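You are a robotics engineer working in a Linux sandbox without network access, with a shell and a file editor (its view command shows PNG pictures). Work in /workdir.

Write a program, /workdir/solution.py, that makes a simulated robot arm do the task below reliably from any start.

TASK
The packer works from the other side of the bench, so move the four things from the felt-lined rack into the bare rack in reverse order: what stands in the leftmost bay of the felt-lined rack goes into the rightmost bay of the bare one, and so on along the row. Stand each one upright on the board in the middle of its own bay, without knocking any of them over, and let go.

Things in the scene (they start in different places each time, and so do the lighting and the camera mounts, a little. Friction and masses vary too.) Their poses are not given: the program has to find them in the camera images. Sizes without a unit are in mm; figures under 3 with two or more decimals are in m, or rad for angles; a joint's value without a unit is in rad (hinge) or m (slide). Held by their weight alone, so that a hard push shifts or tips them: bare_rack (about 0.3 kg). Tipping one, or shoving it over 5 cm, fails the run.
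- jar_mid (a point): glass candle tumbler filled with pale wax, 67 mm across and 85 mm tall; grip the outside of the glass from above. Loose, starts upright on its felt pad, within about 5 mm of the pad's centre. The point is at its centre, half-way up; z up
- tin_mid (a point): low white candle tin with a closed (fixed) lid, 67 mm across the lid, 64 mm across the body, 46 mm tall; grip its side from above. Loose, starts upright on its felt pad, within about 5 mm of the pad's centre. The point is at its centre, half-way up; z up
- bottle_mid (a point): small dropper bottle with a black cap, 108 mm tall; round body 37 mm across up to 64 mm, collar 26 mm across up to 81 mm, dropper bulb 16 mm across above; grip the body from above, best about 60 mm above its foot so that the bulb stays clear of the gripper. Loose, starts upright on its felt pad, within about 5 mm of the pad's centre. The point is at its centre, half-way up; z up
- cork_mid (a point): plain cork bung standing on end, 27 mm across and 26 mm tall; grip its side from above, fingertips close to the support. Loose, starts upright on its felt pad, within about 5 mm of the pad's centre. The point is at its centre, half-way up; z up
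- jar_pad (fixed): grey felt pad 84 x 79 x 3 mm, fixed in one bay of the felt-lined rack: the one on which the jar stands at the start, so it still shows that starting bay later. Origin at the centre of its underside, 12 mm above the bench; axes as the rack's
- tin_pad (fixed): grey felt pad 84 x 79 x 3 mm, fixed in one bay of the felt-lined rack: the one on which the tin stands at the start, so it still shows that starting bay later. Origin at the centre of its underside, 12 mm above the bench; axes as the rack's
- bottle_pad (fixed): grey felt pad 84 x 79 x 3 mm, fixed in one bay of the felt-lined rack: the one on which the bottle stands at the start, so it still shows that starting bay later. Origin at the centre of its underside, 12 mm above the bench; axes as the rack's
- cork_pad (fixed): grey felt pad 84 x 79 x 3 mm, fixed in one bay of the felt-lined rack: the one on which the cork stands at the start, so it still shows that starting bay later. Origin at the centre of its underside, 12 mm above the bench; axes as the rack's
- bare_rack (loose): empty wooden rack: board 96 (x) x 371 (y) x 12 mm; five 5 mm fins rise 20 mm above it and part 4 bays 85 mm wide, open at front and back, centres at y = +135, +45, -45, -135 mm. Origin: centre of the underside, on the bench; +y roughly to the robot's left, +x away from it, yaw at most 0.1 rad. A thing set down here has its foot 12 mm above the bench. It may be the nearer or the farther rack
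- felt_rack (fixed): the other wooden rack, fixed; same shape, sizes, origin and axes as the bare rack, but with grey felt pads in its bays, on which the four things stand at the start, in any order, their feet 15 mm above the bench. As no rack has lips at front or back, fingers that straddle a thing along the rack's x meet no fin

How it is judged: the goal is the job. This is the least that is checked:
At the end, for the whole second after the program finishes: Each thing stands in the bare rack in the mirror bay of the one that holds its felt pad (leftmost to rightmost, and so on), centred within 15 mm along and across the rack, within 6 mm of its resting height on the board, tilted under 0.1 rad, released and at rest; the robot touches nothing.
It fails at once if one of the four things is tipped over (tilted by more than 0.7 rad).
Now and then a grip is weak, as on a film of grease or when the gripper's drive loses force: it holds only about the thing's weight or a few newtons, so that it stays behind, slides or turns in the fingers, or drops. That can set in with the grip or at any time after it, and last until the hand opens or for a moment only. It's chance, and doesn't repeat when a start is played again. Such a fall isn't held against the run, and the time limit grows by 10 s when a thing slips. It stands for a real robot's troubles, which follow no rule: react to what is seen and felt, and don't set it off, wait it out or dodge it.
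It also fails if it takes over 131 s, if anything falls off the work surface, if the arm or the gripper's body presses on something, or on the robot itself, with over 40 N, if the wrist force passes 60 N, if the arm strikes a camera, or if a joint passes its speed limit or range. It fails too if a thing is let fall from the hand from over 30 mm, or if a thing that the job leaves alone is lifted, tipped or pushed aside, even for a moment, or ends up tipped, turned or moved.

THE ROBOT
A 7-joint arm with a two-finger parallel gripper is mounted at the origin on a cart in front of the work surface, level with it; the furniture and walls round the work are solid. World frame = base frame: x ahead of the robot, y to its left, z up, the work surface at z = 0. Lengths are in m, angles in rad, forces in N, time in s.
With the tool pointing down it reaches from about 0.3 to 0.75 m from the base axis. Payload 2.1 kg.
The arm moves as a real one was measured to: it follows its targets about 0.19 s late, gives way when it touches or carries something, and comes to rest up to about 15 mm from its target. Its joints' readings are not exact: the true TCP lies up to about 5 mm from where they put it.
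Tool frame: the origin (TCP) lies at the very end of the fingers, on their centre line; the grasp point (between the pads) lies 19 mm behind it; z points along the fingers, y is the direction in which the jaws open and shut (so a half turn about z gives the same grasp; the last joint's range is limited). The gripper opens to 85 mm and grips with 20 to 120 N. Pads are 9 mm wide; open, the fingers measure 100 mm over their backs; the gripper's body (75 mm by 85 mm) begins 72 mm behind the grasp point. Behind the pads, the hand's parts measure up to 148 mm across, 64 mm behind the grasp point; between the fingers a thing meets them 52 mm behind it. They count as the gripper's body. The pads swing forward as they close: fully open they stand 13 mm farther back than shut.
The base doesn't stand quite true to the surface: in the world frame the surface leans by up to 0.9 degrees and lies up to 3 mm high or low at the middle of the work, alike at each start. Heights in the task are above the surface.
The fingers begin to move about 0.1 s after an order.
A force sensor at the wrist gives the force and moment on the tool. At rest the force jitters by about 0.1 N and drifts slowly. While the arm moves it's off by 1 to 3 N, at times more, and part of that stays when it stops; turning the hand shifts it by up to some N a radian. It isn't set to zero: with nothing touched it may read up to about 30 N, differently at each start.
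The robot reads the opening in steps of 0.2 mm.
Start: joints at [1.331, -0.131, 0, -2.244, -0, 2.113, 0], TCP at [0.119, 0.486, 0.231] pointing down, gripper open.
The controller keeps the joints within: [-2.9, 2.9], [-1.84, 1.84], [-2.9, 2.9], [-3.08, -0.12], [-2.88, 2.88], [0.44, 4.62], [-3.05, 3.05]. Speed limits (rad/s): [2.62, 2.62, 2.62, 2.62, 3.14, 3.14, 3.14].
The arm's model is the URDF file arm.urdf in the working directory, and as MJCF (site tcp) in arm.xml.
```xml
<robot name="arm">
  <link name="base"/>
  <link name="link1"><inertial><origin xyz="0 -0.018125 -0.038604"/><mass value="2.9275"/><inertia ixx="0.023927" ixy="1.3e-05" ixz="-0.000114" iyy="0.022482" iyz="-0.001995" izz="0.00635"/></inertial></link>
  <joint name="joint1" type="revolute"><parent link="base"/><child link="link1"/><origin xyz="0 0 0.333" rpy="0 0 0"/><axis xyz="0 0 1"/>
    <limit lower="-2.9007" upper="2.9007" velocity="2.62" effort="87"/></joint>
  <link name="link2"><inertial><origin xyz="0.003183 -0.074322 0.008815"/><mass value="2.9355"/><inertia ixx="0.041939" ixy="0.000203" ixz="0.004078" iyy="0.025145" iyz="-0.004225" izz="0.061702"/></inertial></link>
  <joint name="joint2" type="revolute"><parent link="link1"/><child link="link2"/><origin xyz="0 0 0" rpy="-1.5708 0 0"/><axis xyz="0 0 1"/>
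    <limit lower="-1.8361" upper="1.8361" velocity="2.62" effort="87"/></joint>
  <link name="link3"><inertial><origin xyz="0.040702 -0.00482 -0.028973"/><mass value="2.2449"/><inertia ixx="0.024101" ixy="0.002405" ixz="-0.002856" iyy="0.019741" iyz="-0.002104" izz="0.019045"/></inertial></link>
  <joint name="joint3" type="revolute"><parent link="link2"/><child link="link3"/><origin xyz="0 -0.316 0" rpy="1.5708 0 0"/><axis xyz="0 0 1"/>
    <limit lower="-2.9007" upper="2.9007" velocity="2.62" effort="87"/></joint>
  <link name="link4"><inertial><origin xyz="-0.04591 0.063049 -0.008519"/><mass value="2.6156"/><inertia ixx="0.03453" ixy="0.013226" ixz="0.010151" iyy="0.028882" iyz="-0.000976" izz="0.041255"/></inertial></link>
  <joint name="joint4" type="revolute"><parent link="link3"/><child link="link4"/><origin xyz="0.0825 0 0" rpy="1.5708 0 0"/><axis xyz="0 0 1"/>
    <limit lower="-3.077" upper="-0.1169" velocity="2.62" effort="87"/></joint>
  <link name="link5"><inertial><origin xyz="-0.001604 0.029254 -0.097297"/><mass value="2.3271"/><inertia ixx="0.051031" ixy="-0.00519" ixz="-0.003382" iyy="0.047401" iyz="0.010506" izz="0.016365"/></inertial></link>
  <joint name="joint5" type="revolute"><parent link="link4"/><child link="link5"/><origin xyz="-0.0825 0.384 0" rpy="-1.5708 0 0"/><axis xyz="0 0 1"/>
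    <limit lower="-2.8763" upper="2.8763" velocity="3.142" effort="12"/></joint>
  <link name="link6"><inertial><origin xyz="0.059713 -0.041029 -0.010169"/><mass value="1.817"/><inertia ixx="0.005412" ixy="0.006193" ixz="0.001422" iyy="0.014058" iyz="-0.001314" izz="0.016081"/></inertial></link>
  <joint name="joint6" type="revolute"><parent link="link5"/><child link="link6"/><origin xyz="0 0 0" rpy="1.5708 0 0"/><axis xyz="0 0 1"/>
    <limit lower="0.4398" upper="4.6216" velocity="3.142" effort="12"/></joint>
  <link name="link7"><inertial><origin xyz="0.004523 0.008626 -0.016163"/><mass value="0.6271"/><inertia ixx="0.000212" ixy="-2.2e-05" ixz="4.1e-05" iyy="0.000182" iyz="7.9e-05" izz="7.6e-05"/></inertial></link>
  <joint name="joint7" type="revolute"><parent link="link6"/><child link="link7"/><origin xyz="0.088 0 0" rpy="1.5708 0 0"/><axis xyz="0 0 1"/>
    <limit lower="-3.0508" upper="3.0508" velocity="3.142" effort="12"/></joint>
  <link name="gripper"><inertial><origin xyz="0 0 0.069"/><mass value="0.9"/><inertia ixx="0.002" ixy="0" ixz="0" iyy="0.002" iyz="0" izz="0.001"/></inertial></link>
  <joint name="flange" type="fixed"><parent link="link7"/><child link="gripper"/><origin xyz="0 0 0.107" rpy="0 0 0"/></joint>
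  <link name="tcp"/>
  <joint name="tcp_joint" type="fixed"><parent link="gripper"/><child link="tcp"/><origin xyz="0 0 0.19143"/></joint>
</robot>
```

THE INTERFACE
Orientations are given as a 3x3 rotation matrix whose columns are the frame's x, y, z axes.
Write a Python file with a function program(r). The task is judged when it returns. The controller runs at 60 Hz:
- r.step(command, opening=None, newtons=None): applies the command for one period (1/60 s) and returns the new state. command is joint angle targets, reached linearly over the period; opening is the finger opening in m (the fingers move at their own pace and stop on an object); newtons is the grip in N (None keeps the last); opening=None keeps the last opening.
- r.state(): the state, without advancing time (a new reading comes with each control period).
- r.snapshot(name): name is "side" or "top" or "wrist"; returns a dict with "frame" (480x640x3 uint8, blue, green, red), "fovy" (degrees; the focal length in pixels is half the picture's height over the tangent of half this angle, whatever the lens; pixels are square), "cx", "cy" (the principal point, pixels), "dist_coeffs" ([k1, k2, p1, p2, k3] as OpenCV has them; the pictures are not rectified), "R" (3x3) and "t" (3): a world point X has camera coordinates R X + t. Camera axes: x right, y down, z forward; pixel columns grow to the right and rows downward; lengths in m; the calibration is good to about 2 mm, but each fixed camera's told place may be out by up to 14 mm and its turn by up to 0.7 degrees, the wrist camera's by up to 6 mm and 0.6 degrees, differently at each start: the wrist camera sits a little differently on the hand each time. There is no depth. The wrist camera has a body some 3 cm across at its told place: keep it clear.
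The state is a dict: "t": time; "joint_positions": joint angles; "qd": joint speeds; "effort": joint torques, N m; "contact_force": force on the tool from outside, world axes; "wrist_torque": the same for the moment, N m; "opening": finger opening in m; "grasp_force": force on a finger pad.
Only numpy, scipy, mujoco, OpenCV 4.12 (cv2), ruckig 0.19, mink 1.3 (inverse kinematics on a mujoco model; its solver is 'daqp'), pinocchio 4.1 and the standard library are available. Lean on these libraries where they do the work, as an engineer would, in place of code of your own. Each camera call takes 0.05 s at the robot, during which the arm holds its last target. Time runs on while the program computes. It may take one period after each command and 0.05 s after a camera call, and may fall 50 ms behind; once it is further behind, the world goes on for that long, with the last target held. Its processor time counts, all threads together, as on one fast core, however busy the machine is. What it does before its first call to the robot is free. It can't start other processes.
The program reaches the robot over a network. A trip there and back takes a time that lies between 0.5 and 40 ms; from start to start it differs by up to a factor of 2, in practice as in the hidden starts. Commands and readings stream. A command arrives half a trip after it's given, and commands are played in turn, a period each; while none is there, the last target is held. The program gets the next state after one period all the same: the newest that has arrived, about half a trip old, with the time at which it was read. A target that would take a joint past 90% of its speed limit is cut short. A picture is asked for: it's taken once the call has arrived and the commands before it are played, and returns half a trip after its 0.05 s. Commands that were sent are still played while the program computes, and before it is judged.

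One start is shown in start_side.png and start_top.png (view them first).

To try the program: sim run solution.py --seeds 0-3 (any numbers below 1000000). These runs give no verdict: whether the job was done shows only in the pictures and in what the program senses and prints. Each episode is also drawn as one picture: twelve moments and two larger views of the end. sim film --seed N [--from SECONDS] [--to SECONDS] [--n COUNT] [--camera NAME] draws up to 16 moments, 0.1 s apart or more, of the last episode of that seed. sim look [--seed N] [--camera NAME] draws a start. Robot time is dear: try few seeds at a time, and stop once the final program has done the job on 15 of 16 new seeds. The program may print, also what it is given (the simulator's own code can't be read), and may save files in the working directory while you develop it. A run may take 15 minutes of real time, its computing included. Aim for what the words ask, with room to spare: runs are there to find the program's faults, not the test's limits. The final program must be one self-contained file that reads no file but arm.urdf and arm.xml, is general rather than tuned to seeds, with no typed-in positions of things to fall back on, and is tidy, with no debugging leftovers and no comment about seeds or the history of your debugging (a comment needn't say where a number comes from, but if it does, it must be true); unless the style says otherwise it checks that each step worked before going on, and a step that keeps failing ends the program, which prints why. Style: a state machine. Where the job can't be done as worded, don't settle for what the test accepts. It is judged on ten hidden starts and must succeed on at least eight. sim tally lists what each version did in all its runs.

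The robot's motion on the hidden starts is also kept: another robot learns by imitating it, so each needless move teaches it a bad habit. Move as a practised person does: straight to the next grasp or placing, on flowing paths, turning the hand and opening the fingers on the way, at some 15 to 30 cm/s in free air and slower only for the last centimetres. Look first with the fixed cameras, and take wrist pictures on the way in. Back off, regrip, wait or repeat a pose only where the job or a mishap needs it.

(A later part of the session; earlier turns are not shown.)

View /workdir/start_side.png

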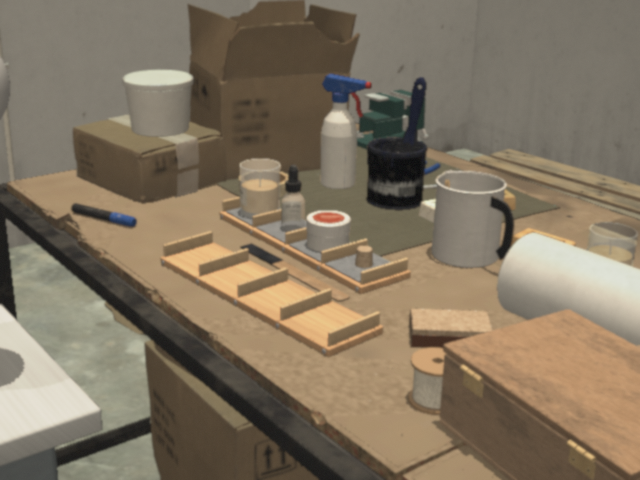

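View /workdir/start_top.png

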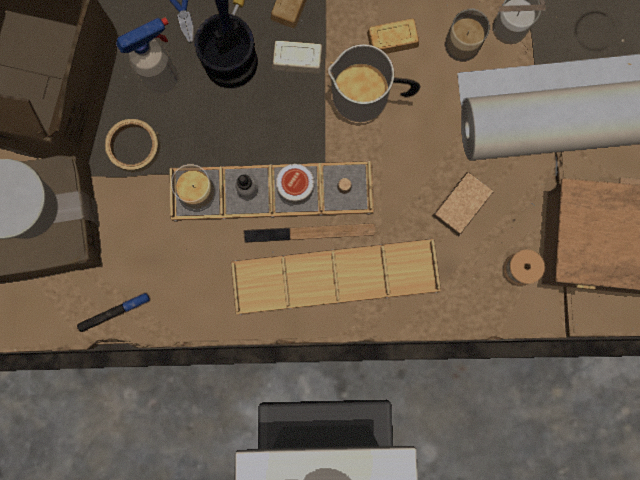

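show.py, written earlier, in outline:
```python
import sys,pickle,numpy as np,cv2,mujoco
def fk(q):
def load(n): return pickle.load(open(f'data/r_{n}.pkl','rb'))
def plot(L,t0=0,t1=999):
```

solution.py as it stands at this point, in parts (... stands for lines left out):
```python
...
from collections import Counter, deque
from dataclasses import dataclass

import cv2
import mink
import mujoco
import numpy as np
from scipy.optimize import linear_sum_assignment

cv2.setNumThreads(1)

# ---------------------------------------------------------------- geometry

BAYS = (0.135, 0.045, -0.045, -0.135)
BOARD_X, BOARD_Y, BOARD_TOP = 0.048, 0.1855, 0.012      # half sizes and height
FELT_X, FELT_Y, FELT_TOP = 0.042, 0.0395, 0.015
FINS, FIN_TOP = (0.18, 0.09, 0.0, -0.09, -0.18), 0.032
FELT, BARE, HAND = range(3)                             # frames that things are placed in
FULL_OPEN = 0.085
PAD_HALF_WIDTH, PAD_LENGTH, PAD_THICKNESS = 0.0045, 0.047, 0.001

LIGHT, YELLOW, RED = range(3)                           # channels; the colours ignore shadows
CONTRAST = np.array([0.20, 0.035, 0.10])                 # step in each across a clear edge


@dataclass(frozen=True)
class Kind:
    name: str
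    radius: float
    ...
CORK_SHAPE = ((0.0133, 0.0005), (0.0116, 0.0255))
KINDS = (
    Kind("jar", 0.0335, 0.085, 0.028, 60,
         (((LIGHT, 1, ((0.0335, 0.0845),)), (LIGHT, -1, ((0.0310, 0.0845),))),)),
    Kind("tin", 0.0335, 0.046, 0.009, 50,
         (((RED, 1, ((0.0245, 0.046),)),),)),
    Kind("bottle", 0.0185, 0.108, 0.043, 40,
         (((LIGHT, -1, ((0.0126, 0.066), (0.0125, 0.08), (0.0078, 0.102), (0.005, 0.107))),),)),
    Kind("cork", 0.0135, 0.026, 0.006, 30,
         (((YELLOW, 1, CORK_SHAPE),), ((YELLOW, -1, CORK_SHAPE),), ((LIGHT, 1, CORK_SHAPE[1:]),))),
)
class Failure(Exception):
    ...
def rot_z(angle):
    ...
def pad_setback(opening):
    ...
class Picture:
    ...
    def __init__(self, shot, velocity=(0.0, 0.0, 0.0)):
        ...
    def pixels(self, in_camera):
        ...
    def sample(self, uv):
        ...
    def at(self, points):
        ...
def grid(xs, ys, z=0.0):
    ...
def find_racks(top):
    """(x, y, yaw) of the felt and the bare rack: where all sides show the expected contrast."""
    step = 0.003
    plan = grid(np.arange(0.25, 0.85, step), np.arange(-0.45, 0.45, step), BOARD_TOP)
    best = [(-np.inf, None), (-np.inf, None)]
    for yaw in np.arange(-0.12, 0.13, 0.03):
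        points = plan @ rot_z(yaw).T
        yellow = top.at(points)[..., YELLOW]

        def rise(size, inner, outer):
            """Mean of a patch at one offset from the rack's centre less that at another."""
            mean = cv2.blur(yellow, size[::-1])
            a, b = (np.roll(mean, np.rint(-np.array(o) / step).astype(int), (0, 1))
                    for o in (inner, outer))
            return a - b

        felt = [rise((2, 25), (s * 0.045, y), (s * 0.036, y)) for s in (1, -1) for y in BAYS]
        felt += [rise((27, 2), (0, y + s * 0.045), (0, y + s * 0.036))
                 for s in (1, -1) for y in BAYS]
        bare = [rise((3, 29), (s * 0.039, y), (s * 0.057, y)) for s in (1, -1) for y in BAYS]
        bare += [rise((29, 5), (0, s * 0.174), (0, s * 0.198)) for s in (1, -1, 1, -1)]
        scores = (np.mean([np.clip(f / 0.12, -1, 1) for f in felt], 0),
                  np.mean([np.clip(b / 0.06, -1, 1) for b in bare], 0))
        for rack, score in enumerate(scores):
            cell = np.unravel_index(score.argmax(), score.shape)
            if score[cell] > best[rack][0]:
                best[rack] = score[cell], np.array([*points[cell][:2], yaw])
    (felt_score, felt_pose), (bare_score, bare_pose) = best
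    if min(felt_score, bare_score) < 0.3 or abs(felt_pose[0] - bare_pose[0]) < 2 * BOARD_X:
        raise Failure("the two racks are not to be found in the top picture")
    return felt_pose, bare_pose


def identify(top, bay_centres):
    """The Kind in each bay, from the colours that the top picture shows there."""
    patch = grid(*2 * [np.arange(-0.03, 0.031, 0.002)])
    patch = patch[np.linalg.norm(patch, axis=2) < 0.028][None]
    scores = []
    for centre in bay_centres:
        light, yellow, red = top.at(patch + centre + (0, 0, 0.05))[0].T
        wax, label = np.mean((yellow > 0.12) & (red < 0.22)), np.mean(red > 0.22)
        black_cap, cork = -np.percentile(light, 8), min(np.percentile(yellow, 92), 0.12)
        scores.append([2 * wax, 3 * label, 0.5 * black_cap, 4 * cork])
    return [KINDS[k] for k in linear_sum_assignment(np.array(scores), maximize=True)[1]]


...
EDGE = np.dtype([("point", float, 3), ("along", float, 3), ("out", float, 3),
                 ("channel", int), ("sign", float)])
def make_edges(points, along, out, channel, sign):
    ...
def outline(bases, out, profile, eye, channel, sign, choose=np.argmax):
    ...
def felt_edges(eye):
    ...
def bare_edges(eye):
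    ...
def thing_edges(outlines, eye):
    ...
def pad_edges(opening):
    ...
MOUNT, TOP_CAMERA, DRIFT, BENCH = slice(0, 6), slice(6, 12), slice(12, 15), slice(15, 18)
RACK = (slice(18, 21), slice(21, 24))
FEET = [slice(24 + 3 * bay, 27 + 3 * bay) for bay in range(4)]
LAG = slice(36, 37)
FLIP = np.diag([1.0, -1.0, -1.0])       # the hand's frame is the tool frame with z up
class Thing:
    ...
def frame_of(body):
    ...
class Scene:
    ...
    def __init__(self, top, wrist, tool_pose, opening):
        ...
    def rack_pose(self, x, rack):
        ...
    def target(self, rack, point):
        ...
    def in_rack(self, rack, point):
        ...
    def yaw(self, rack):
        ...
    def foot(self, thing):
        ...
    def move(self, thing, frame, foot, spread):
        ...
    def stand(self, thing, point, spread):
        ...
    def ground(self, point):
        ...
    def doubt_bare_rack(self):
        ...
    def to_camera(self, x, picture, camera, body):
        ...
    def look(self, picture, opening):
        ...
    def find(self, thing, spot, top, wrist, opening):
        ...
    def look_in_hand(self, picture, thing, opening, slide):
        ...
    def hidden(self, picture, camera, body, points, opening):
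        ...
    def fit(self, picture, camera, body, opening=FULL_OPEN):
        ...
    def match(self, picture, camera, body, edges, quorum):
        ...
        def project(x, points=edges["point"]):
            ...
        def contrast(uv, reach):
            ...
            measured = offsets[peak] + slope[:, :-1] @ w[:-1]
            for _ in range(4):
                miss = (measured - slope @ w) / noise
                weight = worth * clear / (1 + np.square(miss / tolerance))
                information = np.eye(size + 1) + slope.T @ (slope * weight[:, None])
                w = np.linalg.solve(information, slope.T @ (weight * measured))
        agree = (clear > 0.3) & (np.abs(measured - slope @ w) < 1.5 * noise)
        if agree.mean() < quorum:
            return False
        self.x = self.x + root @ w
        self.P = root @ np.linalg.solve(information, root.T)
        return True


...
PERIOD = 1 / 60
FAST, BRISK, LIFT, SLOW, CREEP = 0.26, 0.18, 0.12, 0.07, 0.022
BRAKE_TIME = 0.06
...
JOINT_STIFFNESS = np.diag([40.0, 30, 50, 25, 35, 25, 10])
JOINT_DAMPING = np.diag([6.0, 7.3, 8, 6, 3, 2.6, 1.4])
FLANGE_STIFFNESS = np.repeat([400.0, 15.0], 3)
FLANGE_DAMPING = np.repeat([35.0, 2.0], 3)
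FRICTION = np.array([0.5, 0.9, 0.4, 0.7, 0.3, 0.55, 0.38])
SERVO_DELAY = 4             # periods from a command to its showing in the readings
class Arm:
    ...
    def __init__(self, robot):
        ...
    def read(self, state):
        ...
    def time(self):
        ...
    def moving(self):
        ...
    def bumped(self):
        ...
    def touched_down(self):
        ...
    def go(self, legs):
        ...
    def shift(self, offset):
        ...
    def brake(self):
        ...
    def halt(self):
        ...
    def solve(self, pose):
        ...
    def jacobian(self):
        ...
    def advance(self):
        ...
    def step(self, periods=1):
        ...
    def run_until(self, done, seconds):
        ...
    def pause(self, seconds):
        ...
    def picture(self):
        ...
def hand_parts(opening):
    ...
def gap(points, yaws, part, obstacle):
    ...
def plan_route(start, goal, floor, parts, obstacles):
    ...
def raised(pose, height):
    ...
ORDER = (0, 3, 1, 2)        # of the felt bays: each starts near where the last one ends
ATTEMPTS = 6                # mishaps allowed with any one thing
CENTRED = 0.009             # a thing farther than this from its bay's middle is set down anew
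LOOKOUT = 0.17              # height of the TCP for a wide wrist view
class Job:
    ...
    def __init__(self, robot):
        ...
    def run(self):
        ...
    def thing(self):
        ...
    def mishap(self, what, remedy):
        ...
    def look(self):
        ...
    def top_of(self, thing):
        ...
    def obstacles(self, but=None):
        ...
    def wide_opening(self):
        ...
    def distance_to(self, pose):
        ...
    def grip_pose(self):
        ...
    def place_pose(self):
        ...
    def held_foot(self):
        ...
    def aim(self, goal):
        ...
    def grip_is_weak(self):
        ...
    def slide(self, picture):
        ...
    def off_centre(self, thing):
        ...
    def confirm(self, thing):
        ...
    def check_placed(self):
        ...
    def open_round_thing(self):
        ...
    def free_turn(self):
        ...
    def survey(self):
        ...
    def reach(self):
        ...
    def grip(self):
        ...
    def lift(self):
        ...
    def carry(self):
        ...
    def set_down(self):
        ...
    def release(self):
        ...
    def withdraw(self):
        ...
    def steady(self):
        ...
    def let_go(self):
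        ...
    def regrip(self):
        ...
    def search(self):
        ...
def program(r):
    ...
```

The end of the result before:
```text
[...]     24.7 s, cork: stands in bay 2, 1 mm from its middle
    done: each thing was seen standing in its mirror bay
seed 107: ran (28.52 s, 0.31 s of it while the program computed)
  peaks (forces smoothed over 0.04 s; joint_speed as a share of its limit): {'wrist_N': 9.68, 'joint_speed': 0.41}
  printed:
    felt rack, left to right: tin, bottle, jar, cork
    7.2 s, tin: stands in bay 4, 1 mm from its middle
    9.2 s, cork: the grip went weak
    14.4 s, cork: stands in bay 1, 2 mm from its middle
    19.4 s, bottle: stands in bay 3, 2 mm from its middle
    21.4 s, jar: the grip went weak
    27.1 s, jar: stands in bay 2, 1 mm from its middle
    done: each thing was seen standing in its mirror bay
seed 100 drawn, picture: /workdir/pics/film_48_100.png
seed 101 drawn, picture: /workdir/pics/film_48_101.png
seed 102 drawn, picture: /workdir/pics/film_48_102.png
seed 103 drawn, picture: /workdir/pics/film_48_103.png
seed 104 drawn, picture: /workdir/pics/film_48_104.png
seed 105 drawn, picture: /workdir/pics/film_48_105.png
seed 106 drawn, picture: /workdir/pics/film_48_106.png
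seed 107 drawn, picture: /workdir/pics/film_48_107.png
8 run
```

```bash
cd /workdir; sim run solution.py --seeds 108-115 | tee f2.txt | grep -v drawn; python - <<'E'
import cv2,glob,numpy as np
ims=[]
for s in range(100,116):
    im=cv2.imread(sorted(glob.glob(f'pics/film_*_{s}.png'))[-1])
    a=cv2.resize(im[70:170,70:230],None,fx=1.5,fy=1.5,interpolation=cv2.INTER_CUBIC);b=cv2.resize(im[520:620,965:1125],None,fx=1.5,fy=1.5,interpolation=cv2.INTER_CUBIC)
    c=np.hstack([cv2.resize(im[675:1125,:600],(240,180)),im[850:1030,790:1030]])
    t=np.vstack([np.hstack([a,b]),c]);cv2.putText(t,str(s),(3,18),0,.6,(0,255,255),2);ims.append(t)
cv2.imwrite('w.png',np.vstack([np.hstack(ims[i:i+4]) for i in range(0,16,4)]))
E
```

View /workdir/w.png

```text
seed 108: ran (22.96 s, 0.77 s of it while the program computed)
  peaks (forces smoothed over 0.04 s; joint_speed as a share of its limit): {'wrist_N': 8.31, 'joint_speed': 0.38}
  printed:
    felt rack, left to right: bottle, cork, tin, jar
    8.0 s, bottle: stands in bay 4, 3 mm from its middle
    12.8 s, jar: stands in bay 1, 3 mm from its middle
    17.1 s, cork: stands in bay 3, 2 mm from its middle
    21.6 s, tin: stands in bay 2, 3 mm from its middle
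    done: each thing was seen standing in its mirror bay
seed 109: ran (23.44 s, 0.65 s of it while the program computed)
  peaks (forces smoothed over 0.04 s; joint_speed as a share of its limit): {'wrist_N': 9.92, 'joint_speed': 0.4}
  printed:
    felt rack, left to right: bottle, tin, jar, cork
    7.7 s, bottle: stands in bay 4, 2 mm from its middle
    12.6 s, cork: stands in bay 1, 3 mm from its middle
    16.9 s, tin: stands in bay 3, 2 mm from its middle
    22.1 s, jar: stands in bay 2, 2 mm from its middle
    done: each thing was seen standing in its mirror bay
seed 110: ran (23.27 s, 0.64 s of it while the program computed)
  peaks (forces smoothed over 0.04 s; joint_speed as a share of its limit): {'wrist_N': 9.89, 'joint_speed': 0.43}
  printed:
    felt rack, left to right: jar, tin, bottle, cork
    7.9 s, jar: stands in bay 4, 3 mm from its middle
    12.3 s, cork: stands in bay 1, 3 mm from its middle
    16.7 s, tin: stands in bay 3, 3 mm from its middle
    21.9 s, bottle: stands in bay 2, 3 mm from its middle
    done: each thing was seen standing in its mirror bay
seed 111: ran (23.87 s, 0.79 s of it while the program computed)
  peaks (forces smoothed over 0.04 s; joint_speed as a share of its limit): {'wrist_N': 8.82, 'joint_speed': 0.39}
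  printed:
    felt rack, left to right: tin, cork, jar, bottle
    8.0 s, tin: stands in bay 4, 1 mm from its middle
    13.2 s, bottle: stands in bay 1, 4 mm from its middle
    17.5 s, cork: stands in bay 3, 1 mm from its middle
    22.5 s, jar: stands in bay 2, 3 mm from its middle
    done: each thing was seen standing in its mirror bay
seed 112: ran (24.77 s, 0.07 s of it while the program computed)
  peaks (forces smoothed over 0.04 s; joint_speed as a share of its limit): {'wrist_N': 8.97, 'joint_speed': 0.41}
  printed:
    felt rack, left to right: tin, jar, cork, bottle
    4.1 s, tin: the grip went weak
    8.9 s, tin: stands in bay 4, 1 mm from its middle
    14.4 s, bottle: stands in bay 1, 4 mm from its middle
    18.8 s, jar: stands in bay 3, 2 mm from its middle
    23.4 s, cork: stands in bay 2, 1 mm from its middle
    done: each thing was seen standing in its mirror bay
seed 113: ran (22.45 s, 0.08 s of it while the program computed)
  peaks (forces smoothed over 0.04 s; joint_speed as a share of its limit): {'wrist_N': 9.6, 'joint_speed': 0.37}
  printed:
    felt rack, left to right: bottle, cork, jar, tin
    7.3 s, bottle: stands in bay 4, 3 mm from its middle
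    11.9 s, tin: stands in bay 1, 3 mm from its middle
    16.2 s, cork: stands in bay 3, 2 mm from its middle
    21.1 s, jar: stands in bay 2, 2 mm from its middle
    done: each thing was seen standing in its mirror bay
seed 114: ran (25.27 s, 0.05 s of it while the program computed)
  peaks (forces smoothed over 0.04 s; joint_speed as a share of its limit): {'wrist_N': 8.84, 'joint_speed': 0.4}
  printed:
    felt rack, left to right: bottle, tin, cork, jar
    7.5 s, bottle: stands in bay 4, 1 mm from its middle
    9.7 s, jar: the grip went weak
    14.6 s, jar: stands in bay 1, 2 mm from its middle
    19.2 s, tin: stands in bay 3, 2 mm from its middle
    23.9 s, cork: stands in bay 2, 1 mm from its middle
    done: each thing was seen standing in its mirror bay
seed 115: ran (23.43 s, 0.39 s of it while the program computed)
  peaks (forces smoothed over 0.04 s; joint_speed as a share of its limit): {'wrist_N': 10.43, 'joint_speed': 0.38}
  printed:
    felt rack, left to right: cork, tin, jar, bottle
    7.5 s, cork: stands in bay 4, 2 mm from its middle
    13.0 s, bottle: stands in bay 1, 3 mm from its middle
    17.1 s, tin: stands in bay 3, 3 mm from its middle
    22.1 s, jar: stands in bay 2, 3 mm from its middle
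    done: each thing was seen standing in its mirror bay
8 run
```

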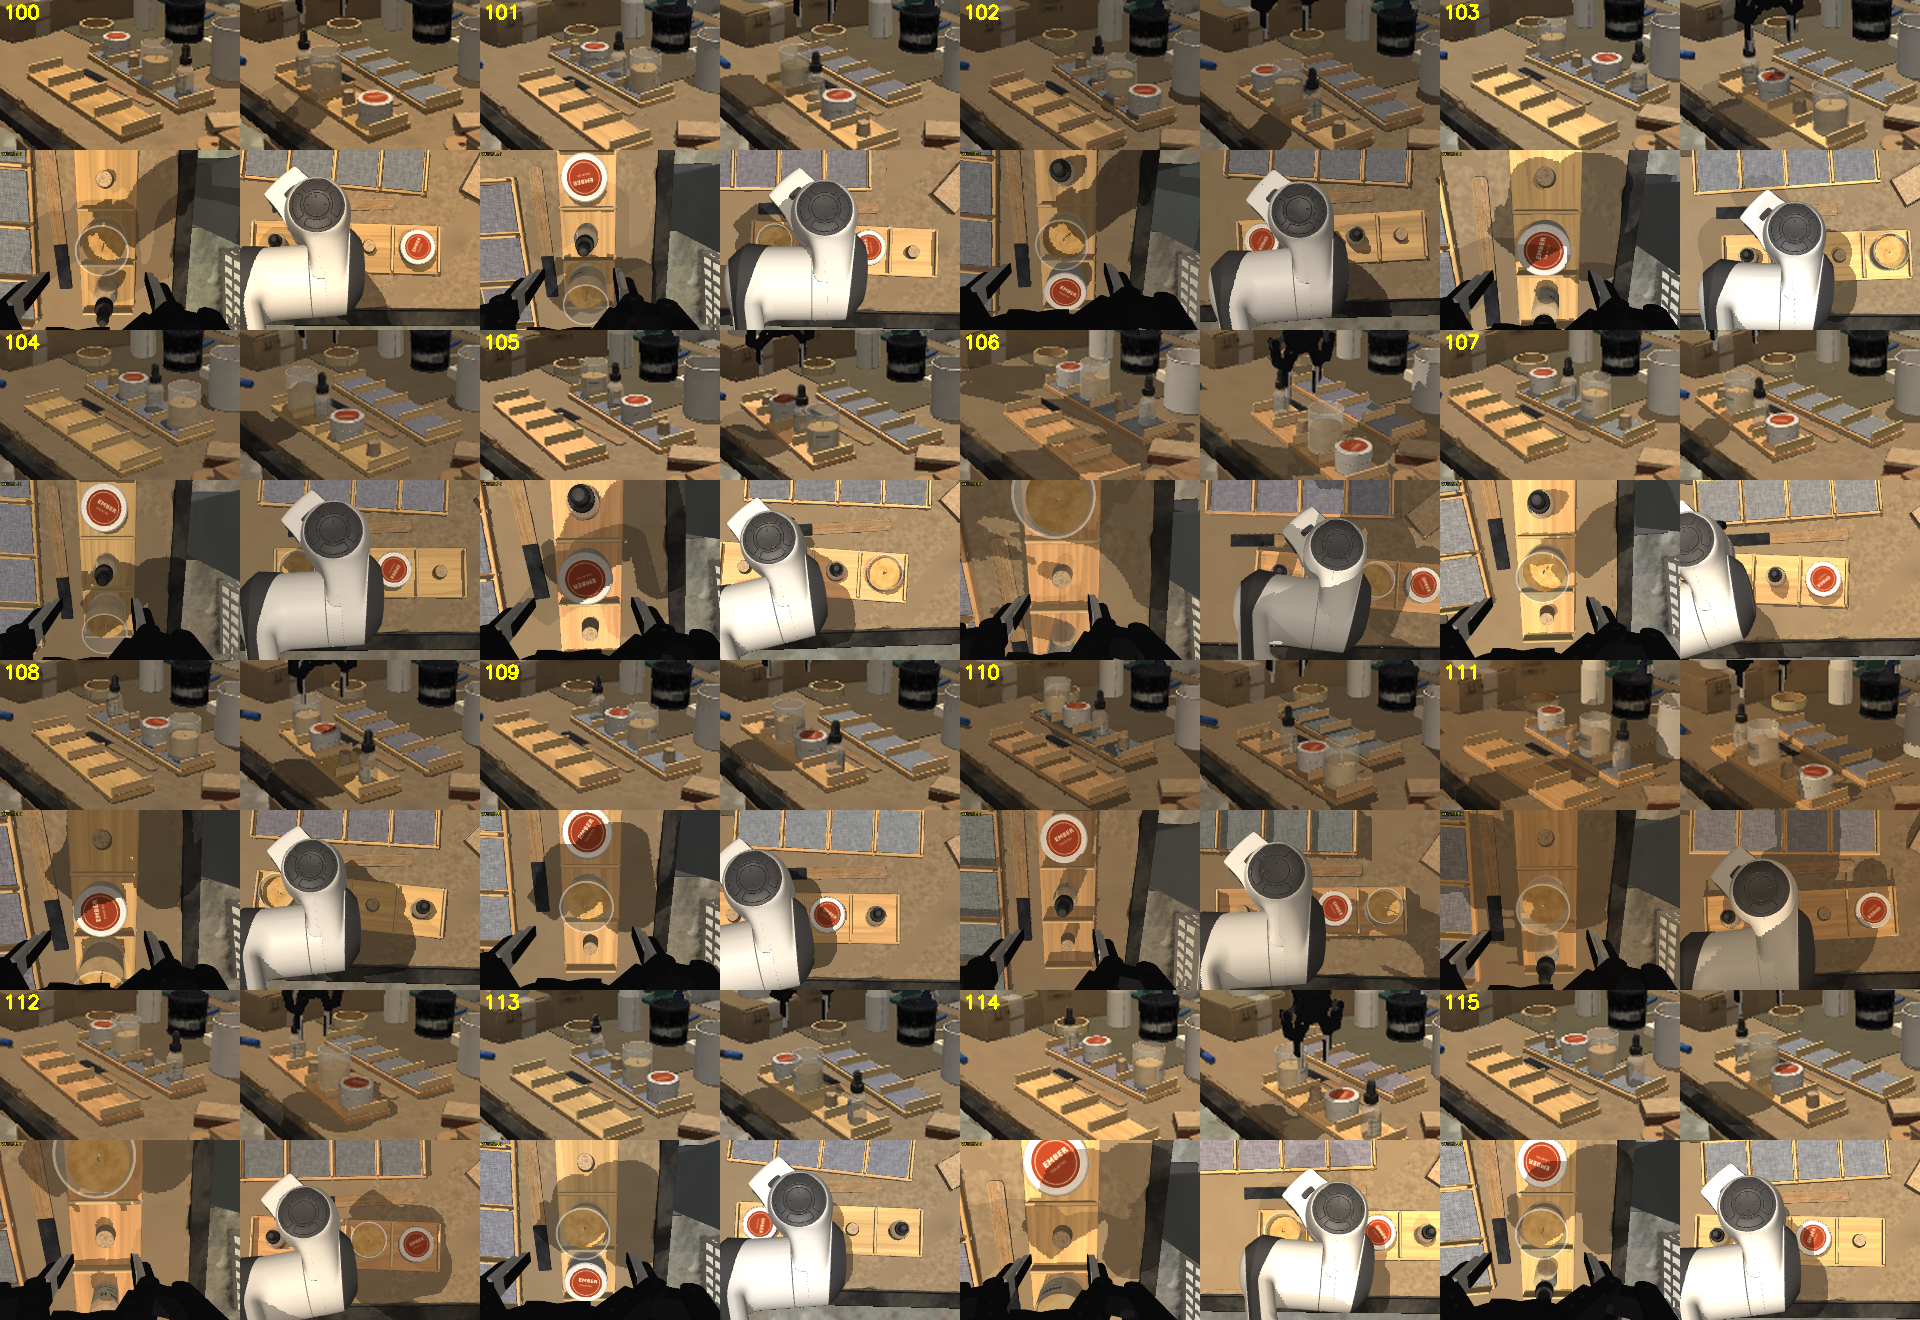

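```bash
cd /workdir; cat > t9.py <<'E'
from solution import *
import pickle,glob
np.set_printoptions(precision=3,suppress=True)
for f in sorted(glob.glob('data/s_*'))[:8]:
    s=pickle.load(open(f,'rb'))['top'];P=Picture(s);a,b=find_racks(P)
    v=int(P.pixels(P.R@np.r_[(a[:2]+b[:2])/2,.012]+P.t)[1]);im=s['frame'].copy();im[v-95:v+95]=im[v-95:v+95][::-1]
    Q=Picture(dict(s,frame=im));c,d=find_racks(Q)
    g=lambda P,a:[k.name for k in identify(P,[rot_z(a[2])@(0,y,0)+(a[0],a[1],.015) for y in BAYS])]
    print(c,d,g(P,a)==g(Q,c))
E
python t9.py; sim tally | tail -25; grep -n "open(\|seed\|DBG\|import" solution.py; wc -l solution.py; mkdir -p work; mv p?.py p1d.py pv.py t?.py t1d.py an?.py inj?.py dev.py rec.py rp.py show.py viz.py v0.py exp1.py cap.py mont*.py gf.py ev.py mk.* *.txt m?.png w*.png plot.png data work/; ls
```

```text
[ 0.444  0.061 -0.12 ] [ 0.61   0.099 -0.03 ] True
versions 1-1: 14 runs
version 2, exp1.py: 2 runs, on seeds 2,13; peak wrist force 2 N, highest fall 0 mm, largest shift of a thing to be left alone 0 mm
version 3, dev.py: 1 runs, on seeds 0; peak wrist force 9 N, highest fall 0 mm, largest shift of a thing to be left alone 0 mm
version 4, dev.py: 8 runs, on seeds 1-8; peak wrist force 11 N, highest fall 0 mm, largest shift of a thing to be left alone 0 mm
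version 5, dev.py: 4 runs, on seeds 10-13; peak wrist force 20 N, highest fall 0 mm, largest shift of a thing to be left alone 0 mm
version 6, inj1.py: 1 runs, on seeds 20; peak wrist force 16 N, highest fall 1 mm, largest shift of a thing to be left alone 0 mm
version 7, inj2.py: 2 runs, on seeds 21-22; peak wrist force 9 N, highest fall 21 mm, largest shift of a thing to be left alone 0 mm
version 8, inj1.py: 1 runs, on seeds 23; peak wrist force 18 N, highest fall 0 mm, largest shift of a thing to be left alone 0 mm
version 9, inj2.py: 3 runs, on seeds 24-26; peak wrist force 13 N, highest fall 31 mm, largest shift of a thing to be left alone 31 mm
version 10, inj1.py: 1 runs, on seeds 23; peak wrist force 12 N, highest fall 0 mm, largest shift of a thing to be left alone 0 mm
version 11, inj2.py: 2 runs, on seeds 7,25; peak wrist force 27 N, highest fall 30 mm, largest shift of a thing to be left alone 2 mm
version 12, inj2.py: 1 runs, on seeds 7; peak wrist force 10 N, highest fall 16 mm, largest shift of a thing to be left alone 1 mm
version 13, solution.py as it stands: 16 runs, on seeds 100-115; peak wrist force 11 N, highest fall 0 mm, largest shift of a thing to be left alone 0 mm
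10:from collections import Counter, deque
11:from dataclasses import dataclass
13:import cv2
14:import mink
15:import mujoco
16:import numpy as np
17:from scipy.optimize import linear_sum_assignment
1092 solution.py
arm.urdf
arm.xml
pics
solution.py
start_side.png
start_top.png
work
Traceback (most recent call last):
  File "/workdir/t9.py", line 7, in <module>
    Q=Picture(dict(s,frame=im));c,d=find_racks(Q)
                                    ~~~~~~~~~~^^^
  File "/workdir/solution.py", line 142, in find_racks
    raise Failure("the two racks are not to be found in the top picture")
solution.Failure: the two racks are not to be found in the top picture
mv: cannot stat 'pv.py': No such file or directory
```

```bash
cd /workdir/work; sed 's/^    (felt_score, felt_pose), (bare.*/&; print("%.2f %.2f"%(felt_score,bare_score),felt_pose,bare_pose,end=" ")/' ../solution.py > sd.py; cat > t9.py <<'E'
from sd import *
import pickle,glob
np.set_printoptions(precision=3,suppress=True)
for k,f in enumerate(sorted(glob.glob('data/s_*'))):
    s=pickle.load(open(f,'rb'))['top'];P=Picture(s);a,b=find_racks(P)
    v=int(P.pixels(P.R@np.r_[(a[:2]+b[:2])/2,.012]+P.t)[1]);im=s['frame'].copy();im[v-95:v+95]=im[v-95:v+95][::-1]
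    Q=Picture(dict(s,frame=im));print('->',end=' ')
    g=lambda P,a:[k.name for k in identify(P,[rot_z(a[2])@(0,y,0)+(a[0],a[1],.015) for y in BAYS])]
    try: c,d=find_racks(Q);print(g(P,a)==g(Q,c))
    except Failure: print('FAIL')
E
python t9.py
```

```text
0.93 0.89 [0.607 0.061 0.09 ] [ 0.436  0.101 -0.03 ] -> 0.91 0.89 [ 0.444  0.061 -0.12 ] [ 0.61   0.099 -0.03 ] True
0.87 0.57 [ 0.633  0.027 -0.09 ] [ 0.447 -0.024 -0.06 ] -> 0.88 0.56 [0.456 0.026 0.09 ] [0.395 0.285 0.03 ] FAIL
0.90 0.78 [0.616 0.036 0.   ] [0.436 0.075 0.   ] -> 0.80 0.78 [ 0.442  0.041 -0.09 ] [ 0.622  0.07  -0.09 ] True
0.87 0.75 [0.615 0.033 0.03 ] [ 0.442 -0.066 -0.06 ] -> 0.91 0.74 [ 0.452  0.034 -0.03 ] [ 0.621 -0.071  0.03 ] True
0.87 0.86 [ 0.628 -0.002  0.03 ] [ 0.453 -0.065 -0.09 ] -> 0.91 0.85 [ 0.462  0.003 -0.09 ] [ 0.63  -0.071  0.03 ] True
0.92 0.79 [ 0.611  0.036 -0.03 ] [ 0.452  0.054 -0.12 ] -> 0.89 0.79 [0.46  0.039 0.   ] [0.62  0.049 0.06 ] True
0.91 0.70 [0.616 0.093 0.   ] [0.448 0.06  0.06 ] -> 0.89 0.70 [0.456 0.087 0.06 ] [0.622 0.066 0.   ] True
0.93 0.93 [ 0.623  0.098 -0.06 ] [0.454 0.069 0.06 ] -> 0.93 0.94 [0.463 0.098 0.03 ] [ 0.628  0.07  -0.09 ] True
0.92 0.78 [ 0.621  0.044 -0.03 ] [ 0.441 -0.059  0.03 ] -> 0.91 0.78 [ 0.453  0.046 -0.03 ] [ 0.622 -0.065 -0.09 ] True
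0.86 0.79 [0.641 0.108 0.06 ] [ 0.465 -0.039  0.09 ] -> 0.81 0.79 [ 0.475  0.103 -0.03 ] [ 0.648 -0.039 -0.06 ] True
0.94 0.78 [0.63  0.045 0.09 ] [ 0.442 -0.007 -0.03 ] -> 0.79 0.80 [ 0.454  0.048 -0.12 ] [ 0.634 -0.013 -0.03 ] True
0.94 0.79 [0.598 0.081 0.   ] [ 0.429 -0.096 -0.09 ] -> 0.89 0.78 [0.437 0.076 0.03 ] [ 0.611 -0.099  0.12 ] True
0.88 0.73 [ 0.619  0.029 -0.06 ] [ 0.446  0.092 -0.09 ] -> 0.90 0.72 [0.457 0.025 0.12 ] [0.627 0.097 0.12 ] True
0.88 0.91 [ 0.63   0.115 -0.06 ] [ 0.466  0.071 -0.12 ] -> 0.94 0.92 [0.475 0.117 0.   ] [0.634 0.068 0.06 ] True
```

```bash
cd /workdir/work; cp ../arm.xml .; cp ../solution.py v13.py; python - <<'E'
s=open('../solution.py').read()
a=s.index("        bare = [rise((3, 29)");b=s.index("        for rack, score in enumerate")
s=s[:a]+'''        bare = [rise((3, 59), (s * 0.039, y), (s * 0.057, y))
                for s in (1, -1) for y in (0.09, -0.09)]
        bare += [rise((29, 5), (0, s * 0.174), (0, s * 0.198)) for s in (1, -1)]
        felt, bare = np.clip(np.array(felt) / 0.12, -1, 1), np.tanh(np.array(bare) / 0.04)
        scores = felt.mean(0), (bare.mean(0) + 2 * bare.min(0)) / 3
'''+s[b:]
s=s.replace("CONTRAST = np.array([0.20, 0.035, 0.10])                 #","CONTRAST = np.array([0.20, 0.035, 0.10])                #")
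open('../solution.py','w').write(s)
s=s.replace("            if score[cell] > best[rack][0]:","            ALL.append((rack,score,points))\n            if score[cell] > best[rack][0]:").replace("cv2.setNumThreads(1)","ALL=[];SC=[]").replace("    return [KINDS[k] for","    SC[:]=[np.array(scores)]\n    return [KINDS[k] for").replace("        if agree.mean() < quorum:","        AG.append(round(float(agree.mean()),2))\n        if agree.mean() < quorum:")+"\nAG=[]\n"
open('sd.py','w').write(s)
E
cat > t9.py <<'E'
from sd import *
import v13,pickle,glob,itertools
from show import fk
np.set_printoptions(precision=2,suppress=True)
S=[];q0=None
for f in sorted(glob.glob('data/s_*')): D=pickle.load(open(f,'rb'));S.append((D['top'],D['wrist']));q0=D['state']['joint_positions']
seen={round(float(s['t'][0]),5) for s,_ in S}
for f in sorted(glob.glob('data/r_*')):
    p=[dict(x[2],frame=cv2.imdecode(x[2]['frame'],1)) for x in pickle.load(open(f,'rb'))['pics'][:2]];k=round(float(p[0]['t'][0]),5)
    if k not in seen: seen.add(k);S.append(p)
def marg(P):
    ALL.clear();ab=find_racks(P);o=''
    for r in (0,1):
        A=[(s,p) for k,s,p in ALL if k==r];far=max(s[np.abs((p[...,:2]-ab[r][:2])).max(2)>.035].max() for s,p in A);o+=' %.2f/%.2f'%(max(s.max() for s,p in A),far)
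    return ab,o
for s,w in S:
    P=Picture(s);(a,b),o=marg(P);AG.clear();N=Scene(P,Picture(w),fk(q0),.08546);O=v13.Scene(v13.Picture(s),v13.Picture(w),fk(q0),.08546)
    t=sorted(sum(SC[0][i,j] for i,j in enumerate(p)) for p in itertools.permutations(range(4)))
    v=int(P.pixels(P.R@np.r_[(a[:2]+b[:2])/2,.012]+P.t)[1]);im=s['frame'].copy();im[v-95:v+95]=im[v-95:v+95][::-1]
    (c,d),o2=marg(Picture(dict(s,frame=im)))
    print(o,'| mirrored',o2,abs(d[1]-b[1])<.015 and d[0]>c[0],'| id margin %.2f'%(t[-1]-t[-2]),AG,'vs old mm',(N.x-O.x)[21:24]*1e3)
E
OPENBLAS_NUM_THREADS=1 python t9.py
```

```text
 0.93/0.71 0.86/0.44 | mirrored  0.91/0.71 0.86/0.44 True | id margin 0.61 [0.99, 1.0, 0.95] vs old mm [-0.11 -0.47  2.15]
 0.87/0.72 0.67/0.25 | mirrored  0.88/0.73 0.66/0.25 True | id margin 0.69 [0.93, 1.0, 0.93] vs old mm [-0.02 -0.26 -2.53]
 0.90/0.78 0.82/0.64 | mirrored  0.80/0.70 0.82/0.63 True | id margin 0.72 [0.95, 1.0, 0.93] vs old mm [ 0.65  0.01 -0.03]
 0.87/0.73 0.80/0.33 | mirrored  0.91/0.76 0.79/0.33 True | id margin 0.69 [0.96, 1.0, 0.95] vs old mm [-0.05 -0.66 -0.01]
 0.87/0.75 0.85/0.35 | mirrored  0.91/0.77 0.84/0.31 True | id margin 0.51 [0.97, 0.98, 0.95] vs old mm [0. 0. 0.]
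 0.92/0.76 0.81/0.42 | mirrored  0.89/0.72 0.82/0.43 True | id margin 0.68 [0.99, 1.0, 0.95] vs old mm [0. 0. 0.]
 0.91/0.69 0.76/0.28 | mirrored  0.89/0.68 0.77/0.28 True | id margin 0.49 [0.95, 0.97, 0.95] vs old mm [0. 0. 0.]
 0.93/0.71 0.86/0.37 | mirrored  0.93/0.71 0.88/0.37 True | id margin 0.74 [0.99, 0.95, 0.95] vs old mm [-0.64 -0.01 -0.15]
 0.92/0.71 0.80/0.42 | mirrored  0.91/0.70 0.82/0.52 True | id margin 0.59 [0.97, 1.0, 0.95] vs old mm [0. 0. 0.]
 0.86/0.74 0.83/0.38 | mirrored  0.81/0.70 0.82/0.38 True | id margin 0.73 [0.95, 1.0, 0.91] vs old mm [ 0.08 -0.67  0.01]
 0.94/0.76 0.81/0.36 | mirrored  0.79/0.72 0.83/0.47 True | id margin 0.55 [0.97, 1.0, 0.95] vs old mm [0. 0. 0.]
 0.94/0.72 0.81/0.45 | mirrored  0.89/0.69 0.80/0.45 True | id margin 0.69 [1.0, 1.0, 0.95] vs old mm [-0.03 -0.66  0.28]
 0.88/0.76 0.79/0.36 | mirrored  0.90/0.75 0.78/0.45 True | id margin 0.65 [0.95, 1.0, 0.95] vs old mm [-0.01 -0.67 -0.35]
 0.88/0.75 0.86/0.42 | mirrored  0.94/0.75 0.88/0.39 True | id margin 0.57 [0.96, 0.98, 0.95] vs old mm [-0.15  0.37  2.99]
 0.83/0.69 0.65/0.40 | mirrored  0.79/0.64 0.69/0.40 True | id margin 0.50 [0.96, 1.0, 0.95] vs old mm [-0.23 -0.36  3.5 ]
 0.92/0.71 0.76/0.37 | mirrored  0.95/0.72 0.75/0.36 True | id margin 0.43 [0.99, 0.99, 0.95] vs old mm [0. 0. 0.]
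 0.91/0.67 0.85/0.46 | mirrored  0.85/0.64 0.88/0.46 True | id margin 0.65 [0.95, 0.8, 0.95] vs old mm [0. 0. 0.]
 0.93/0.77 0.90/0.51 | mirrored  0.90/0.76 0.91/0.51 True | id margin 0.77 [0.95, 0.95, 0.91] vs old mm [0. 0. 0.]
 0.86/0.76 0.86/0.34 | mirrored  0.83/0.74 0.86/0.47 True | id margin 0.50 [0.96, 1.0, 0.93] vs old mm [ 0.02 -0.7  -0.08]
 0.93/0.70 0.81/0.44 | mirrored  0.88/0.69 0.81/0.44 True | id margin 0.62 [0.97, 1.0, 0.95] vs old mm [0. 0. 0.]
 0.81/0.69 0.76/0.27 | mirrored  0.86/0.73 0.73/0.32 True | id margin 0.40 [0.91, 1.0, 0.95] vs old mm [ 0.04 -0.65 -0.09]
```

```bash
cd /workdir; sim run solution.py --seeds 200-215 > work/f3.txt; grep -v -e drawn -e printed -e "felt rack" work/f3.txt | sed 's/peaks (.*): //; s/ mm from its middle/mm/; s/stands in //' | tr -s ' ' | tr '\n' ';' | sed 's/seed /\nseed /g'; echo; sim tally | tail -1; python - <<'E'
import cv2,glob,numpy as np
ims=[]
for s in range(200,216):
    im=cv2.imread(sorted(glob.glob(f'pics/film_*_{s}.png'))[-1])
    a=cv2.resize(im[70:170,70:230],None,fx=1.5,fy=1.5,interpolation=cv2.INTER_CUBIC);b=cv2.resize(im[520:620,965:1125],None,fx=1.5,fy=1.5,interpolation=cv2.INTER_CUBIC)
    c=np.hstack([cv2.resize(im[675:1125,:600],(240,180)),im[850:1030,790:1030]])
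    t=np.vstack([np.hstack([a,b]),c]);cv2.putText(t,str(s),(3,18),0,.6,(0,255,255),2);ims.append(t)
cv2.imwrite('work/w.png',np.vstack([np.hstack(ims[i:i+4]) for i in range(0,16,4)]))
E
```

View /workdir/work/w.png

```text

seed 200: ran (27.97 s, 0.28 s of it while the program computed); {'wrist_N': 9.42, 'joint_speed': 0.39}; 4.2 s, jar: the grip went weak; 8.9 s, jar: not seen in the middle of its bay; 10.2 s, jar: bay 4, 7mm; 12.3 s, cork: the grip went weak; 17.0 s, cork: bay 1, 2mm; 22.0 s, bottle: bay 3, 2mm; 26.6 s, tin: bay 2, 1mm; done: each thing was seen standing in its mirror bay;
seed 201: ran (23.39 s, 0.38 s of it while the program computed); {'wrist_N': 15.07, 'joint_speed': 0.4}; 7.8 s, jar: bay 4, 3mm; 12.8 s, bottle: bay 1, 2mm; 17.5 s, tin: bay 3, 5mm; 22.0 s, cork: bay 2, 2mm; done: each thing was seen standing in its mirror bay;
seed 202: ran (25.45 s, 0.32 s of it while the program computed); {'wrist_N': 8.69, 'joint_speed': 0.41}; 7.9 s, tin: bay 4, 3mm; 10.1 s, jar: the grip went weak; 14.5 s, jar: bay 1, 3mm; 19.5 s, bottle: bay 3, 3mm; 24.1 s, cork: bay 2, 1mm; done: each thing was seen standing in its mirror bay;
seed 203: ran (22.87 s, 0.27 s of it while the program computed); {'wrist_N': 9.86, 'joint_speed': 0.42}; 7.3 s, tin: bay 4, 1mm; 11.9 s, cork: bay 1, 3mm; 16.9 s, bottle: bay 3, 3mm; 21.5 s, jar: bay 2, 2mm; done: each thing was seen standing in its mirror bay;
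seed 204: ran (27.95 s, 0.19 s of it while the program computed); {'wrist_N': 9.6, 'joint_speed': 0.42}; 7.7 s, jar: bay 4, 3mm; 9.7 s, cork: the grip went weak; 14.6 s, cork: bay 1, 4mm; 19.9 s, bottle: bay 3, 2mm; 21.8 s, tin: the grip went weak; 26.6 s, tin: bay 2, 2mm; done: each thing was seen standing in its mirror bay;
seed 205: ran (24.36 s, 0.07 s of it while the program computed); {'wrist_N': 8.81, 'joint_speed': 0.38}; 8.3 s, tin: bay 4, 2mm; 13.4 s, bottle: bay 1, 2mm; 18.3 s, jar: bay 3, 3mm; 23.0 s, cork: bay 2, 2mm; done: each thing was seen standing in its mirror bay;
seed 206: ran (22.95 s, 0.27 s of it while the program computed); {'wrist_N': 10.33, 'joint_speed': 0.41}; 7.4 s, jar: bay 4, 2mm; 12.1 s, cork: bay 1, 3mm; 16.4 s, tin: bay 3, 2mm; 21.6 s, bottle: bay 2, 2mm; done: each thing was seen standing in its mirror bay;
seed 207: ran (25.07 s, 0.13 s of it while the program computed); {'wrist_N': 10.44, 'joint_speed': 0.41}; 7.5 s, cork: bay 4, 1mm; 12.5 s, jar: bay 1, 2mm; 14.6 s, bottle: the grip went weak; 19.2 s, bottle: bay 3, 1mm; 23.7 s, tin: bay 2, 2mm; done: each thing was seen standing in its mirror bay;
seed 208: ran (24.7 s, 0.09 s of it while the program computed); {'wrist_N': 11.2, 'joint_speed': 0.43}; 7.3 s, jar: bay 4, 2mm; 12.3 s, bottle: bay 1, 2mm; 14.4 s, tin: the grip went weak; 18.9 s, tin: bay 3, 1mm; 23.3 s, cork: bay 2, 1mm; done: each thing was seen standing in its mirror bay;
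seed 209: ran (22.67 s, 0.32 s of it while the program computed); {'wrist_N': 10.54, 'joint_speed': 0.41}; 7.5 s, bottle: bay 4, 3mm; 12.1 s, cork: bay 1, 3mm; 16.8 s, jar: bay 3, 3mm; 21.3 s, tin: bay 2, 2mm; done: each thing was seen standing in its mirror bay;
seed 210: ran (24.99 s, 0.29 s of it while the program computed); {'wrist_N': 9.51, 'joint_speed': 0.38}; 7.5 s, bottle: bay 4, 2mm; 12.1 s, jar: bay 1, 3mm; 13.9 s, tin: the grip went weak; 16.9 s, tin: it is sliding in the fingers; 19.4 s, tin: bay 3, 3mm; 23.6 s, cork: bay 2, 1mm; done: each thing was seen standing in its mirror bay;
seed 211: ran (23.57 s, 0.36 s of it while the program computed); {'wrist_N': 8.49, 'joint_speed': 0.45}; 7.8 s, cork: bay 4, 1mm; 12.8 s, jar: bay 1, 2mm; 17.7 s, bottle: bay 3, 2mm; 22.2 s, tin: bay 2, 1mm; done: each thing was seen standing in its mirror bay;
seed 212: ran (22.95 s, 0.25 s of it while the program computed); {'wrist_N': 9.88, 'joint_speed': 0.39}; 7.6 s, bottle: bay 4, 1mm; 12.3 s, cork: bay 1, 2mm; 17.1 s, jar: bay 3, 2mm; 21.6 s, tin: bay 2, 1mm; done: each thing was seen standing in its mirror bay;
seed 213: ran (24.8 s, 0.25 s of it while the program computed); {'wrist_N': 9.08, 'joint_speed': 0.44}; 7.4 s, tin: bay 4, 2mm; 9.2 s, cork: the grip went weak; 13.7 s, cork: bay 1, 2mm; 18.7 s, bottle: bay 3, 2mm; 23.4 s, jar: bay 2, 2mm; done: each thing was seen standing in its mirror bay;
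seed 214: ran (23.5 s, 0.25 s of it while the program computed); {'wrist_N': 10.96, 'joint_speed': 0.43}; 7.7 s, jar: bay 4, 3mm; 12.3 s, cork: bay 1, 3mm; 16.8 s, tin: bay 3, 3mm; 22.1 s, bottle: bay 2, 3mm; done: each thing was seen standing in its mirror bay;
seed 215: ran (23.38 s, 0.19 s of it while the program computed); {'wrist_N': 10.14, 'joint_speed': 0.42}; 7.5 s, jar: bay 4, 2mm; 12.1 s, cork: bay 1, 2mm; 16.7 s, tin: bay 3, 3mm; 22.0 s, bottle: bay 2, 3mm; done: each thing was seen standing in its mirror bay;16 run;
version 14, solution.py as it stands: 16 runs, on seeds 200-215; peak wrist force 15 N, highest fall 0 mm, largest shift of a thing to be left alone 0 mm
```

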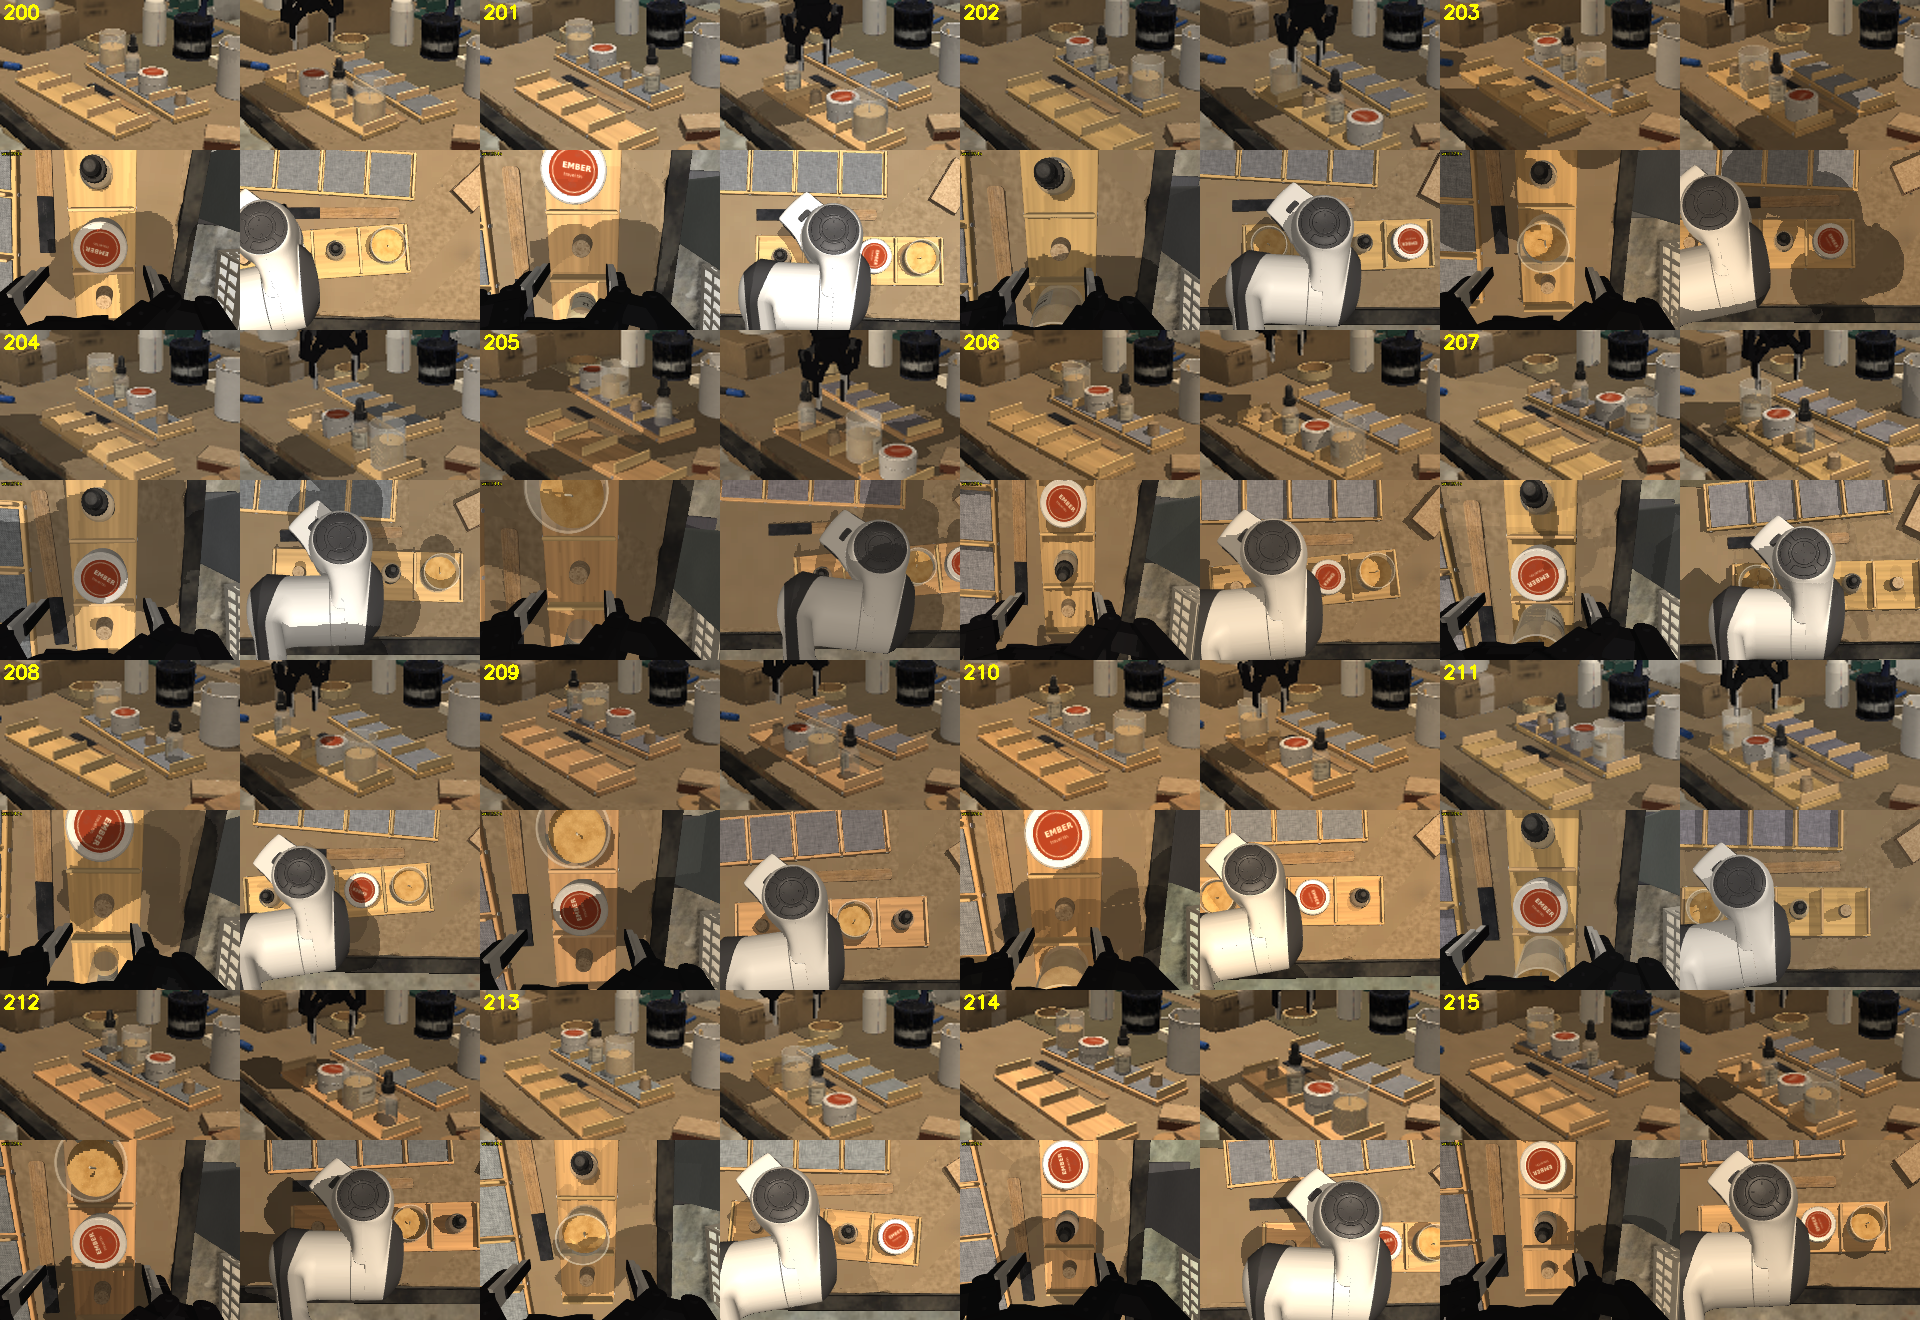

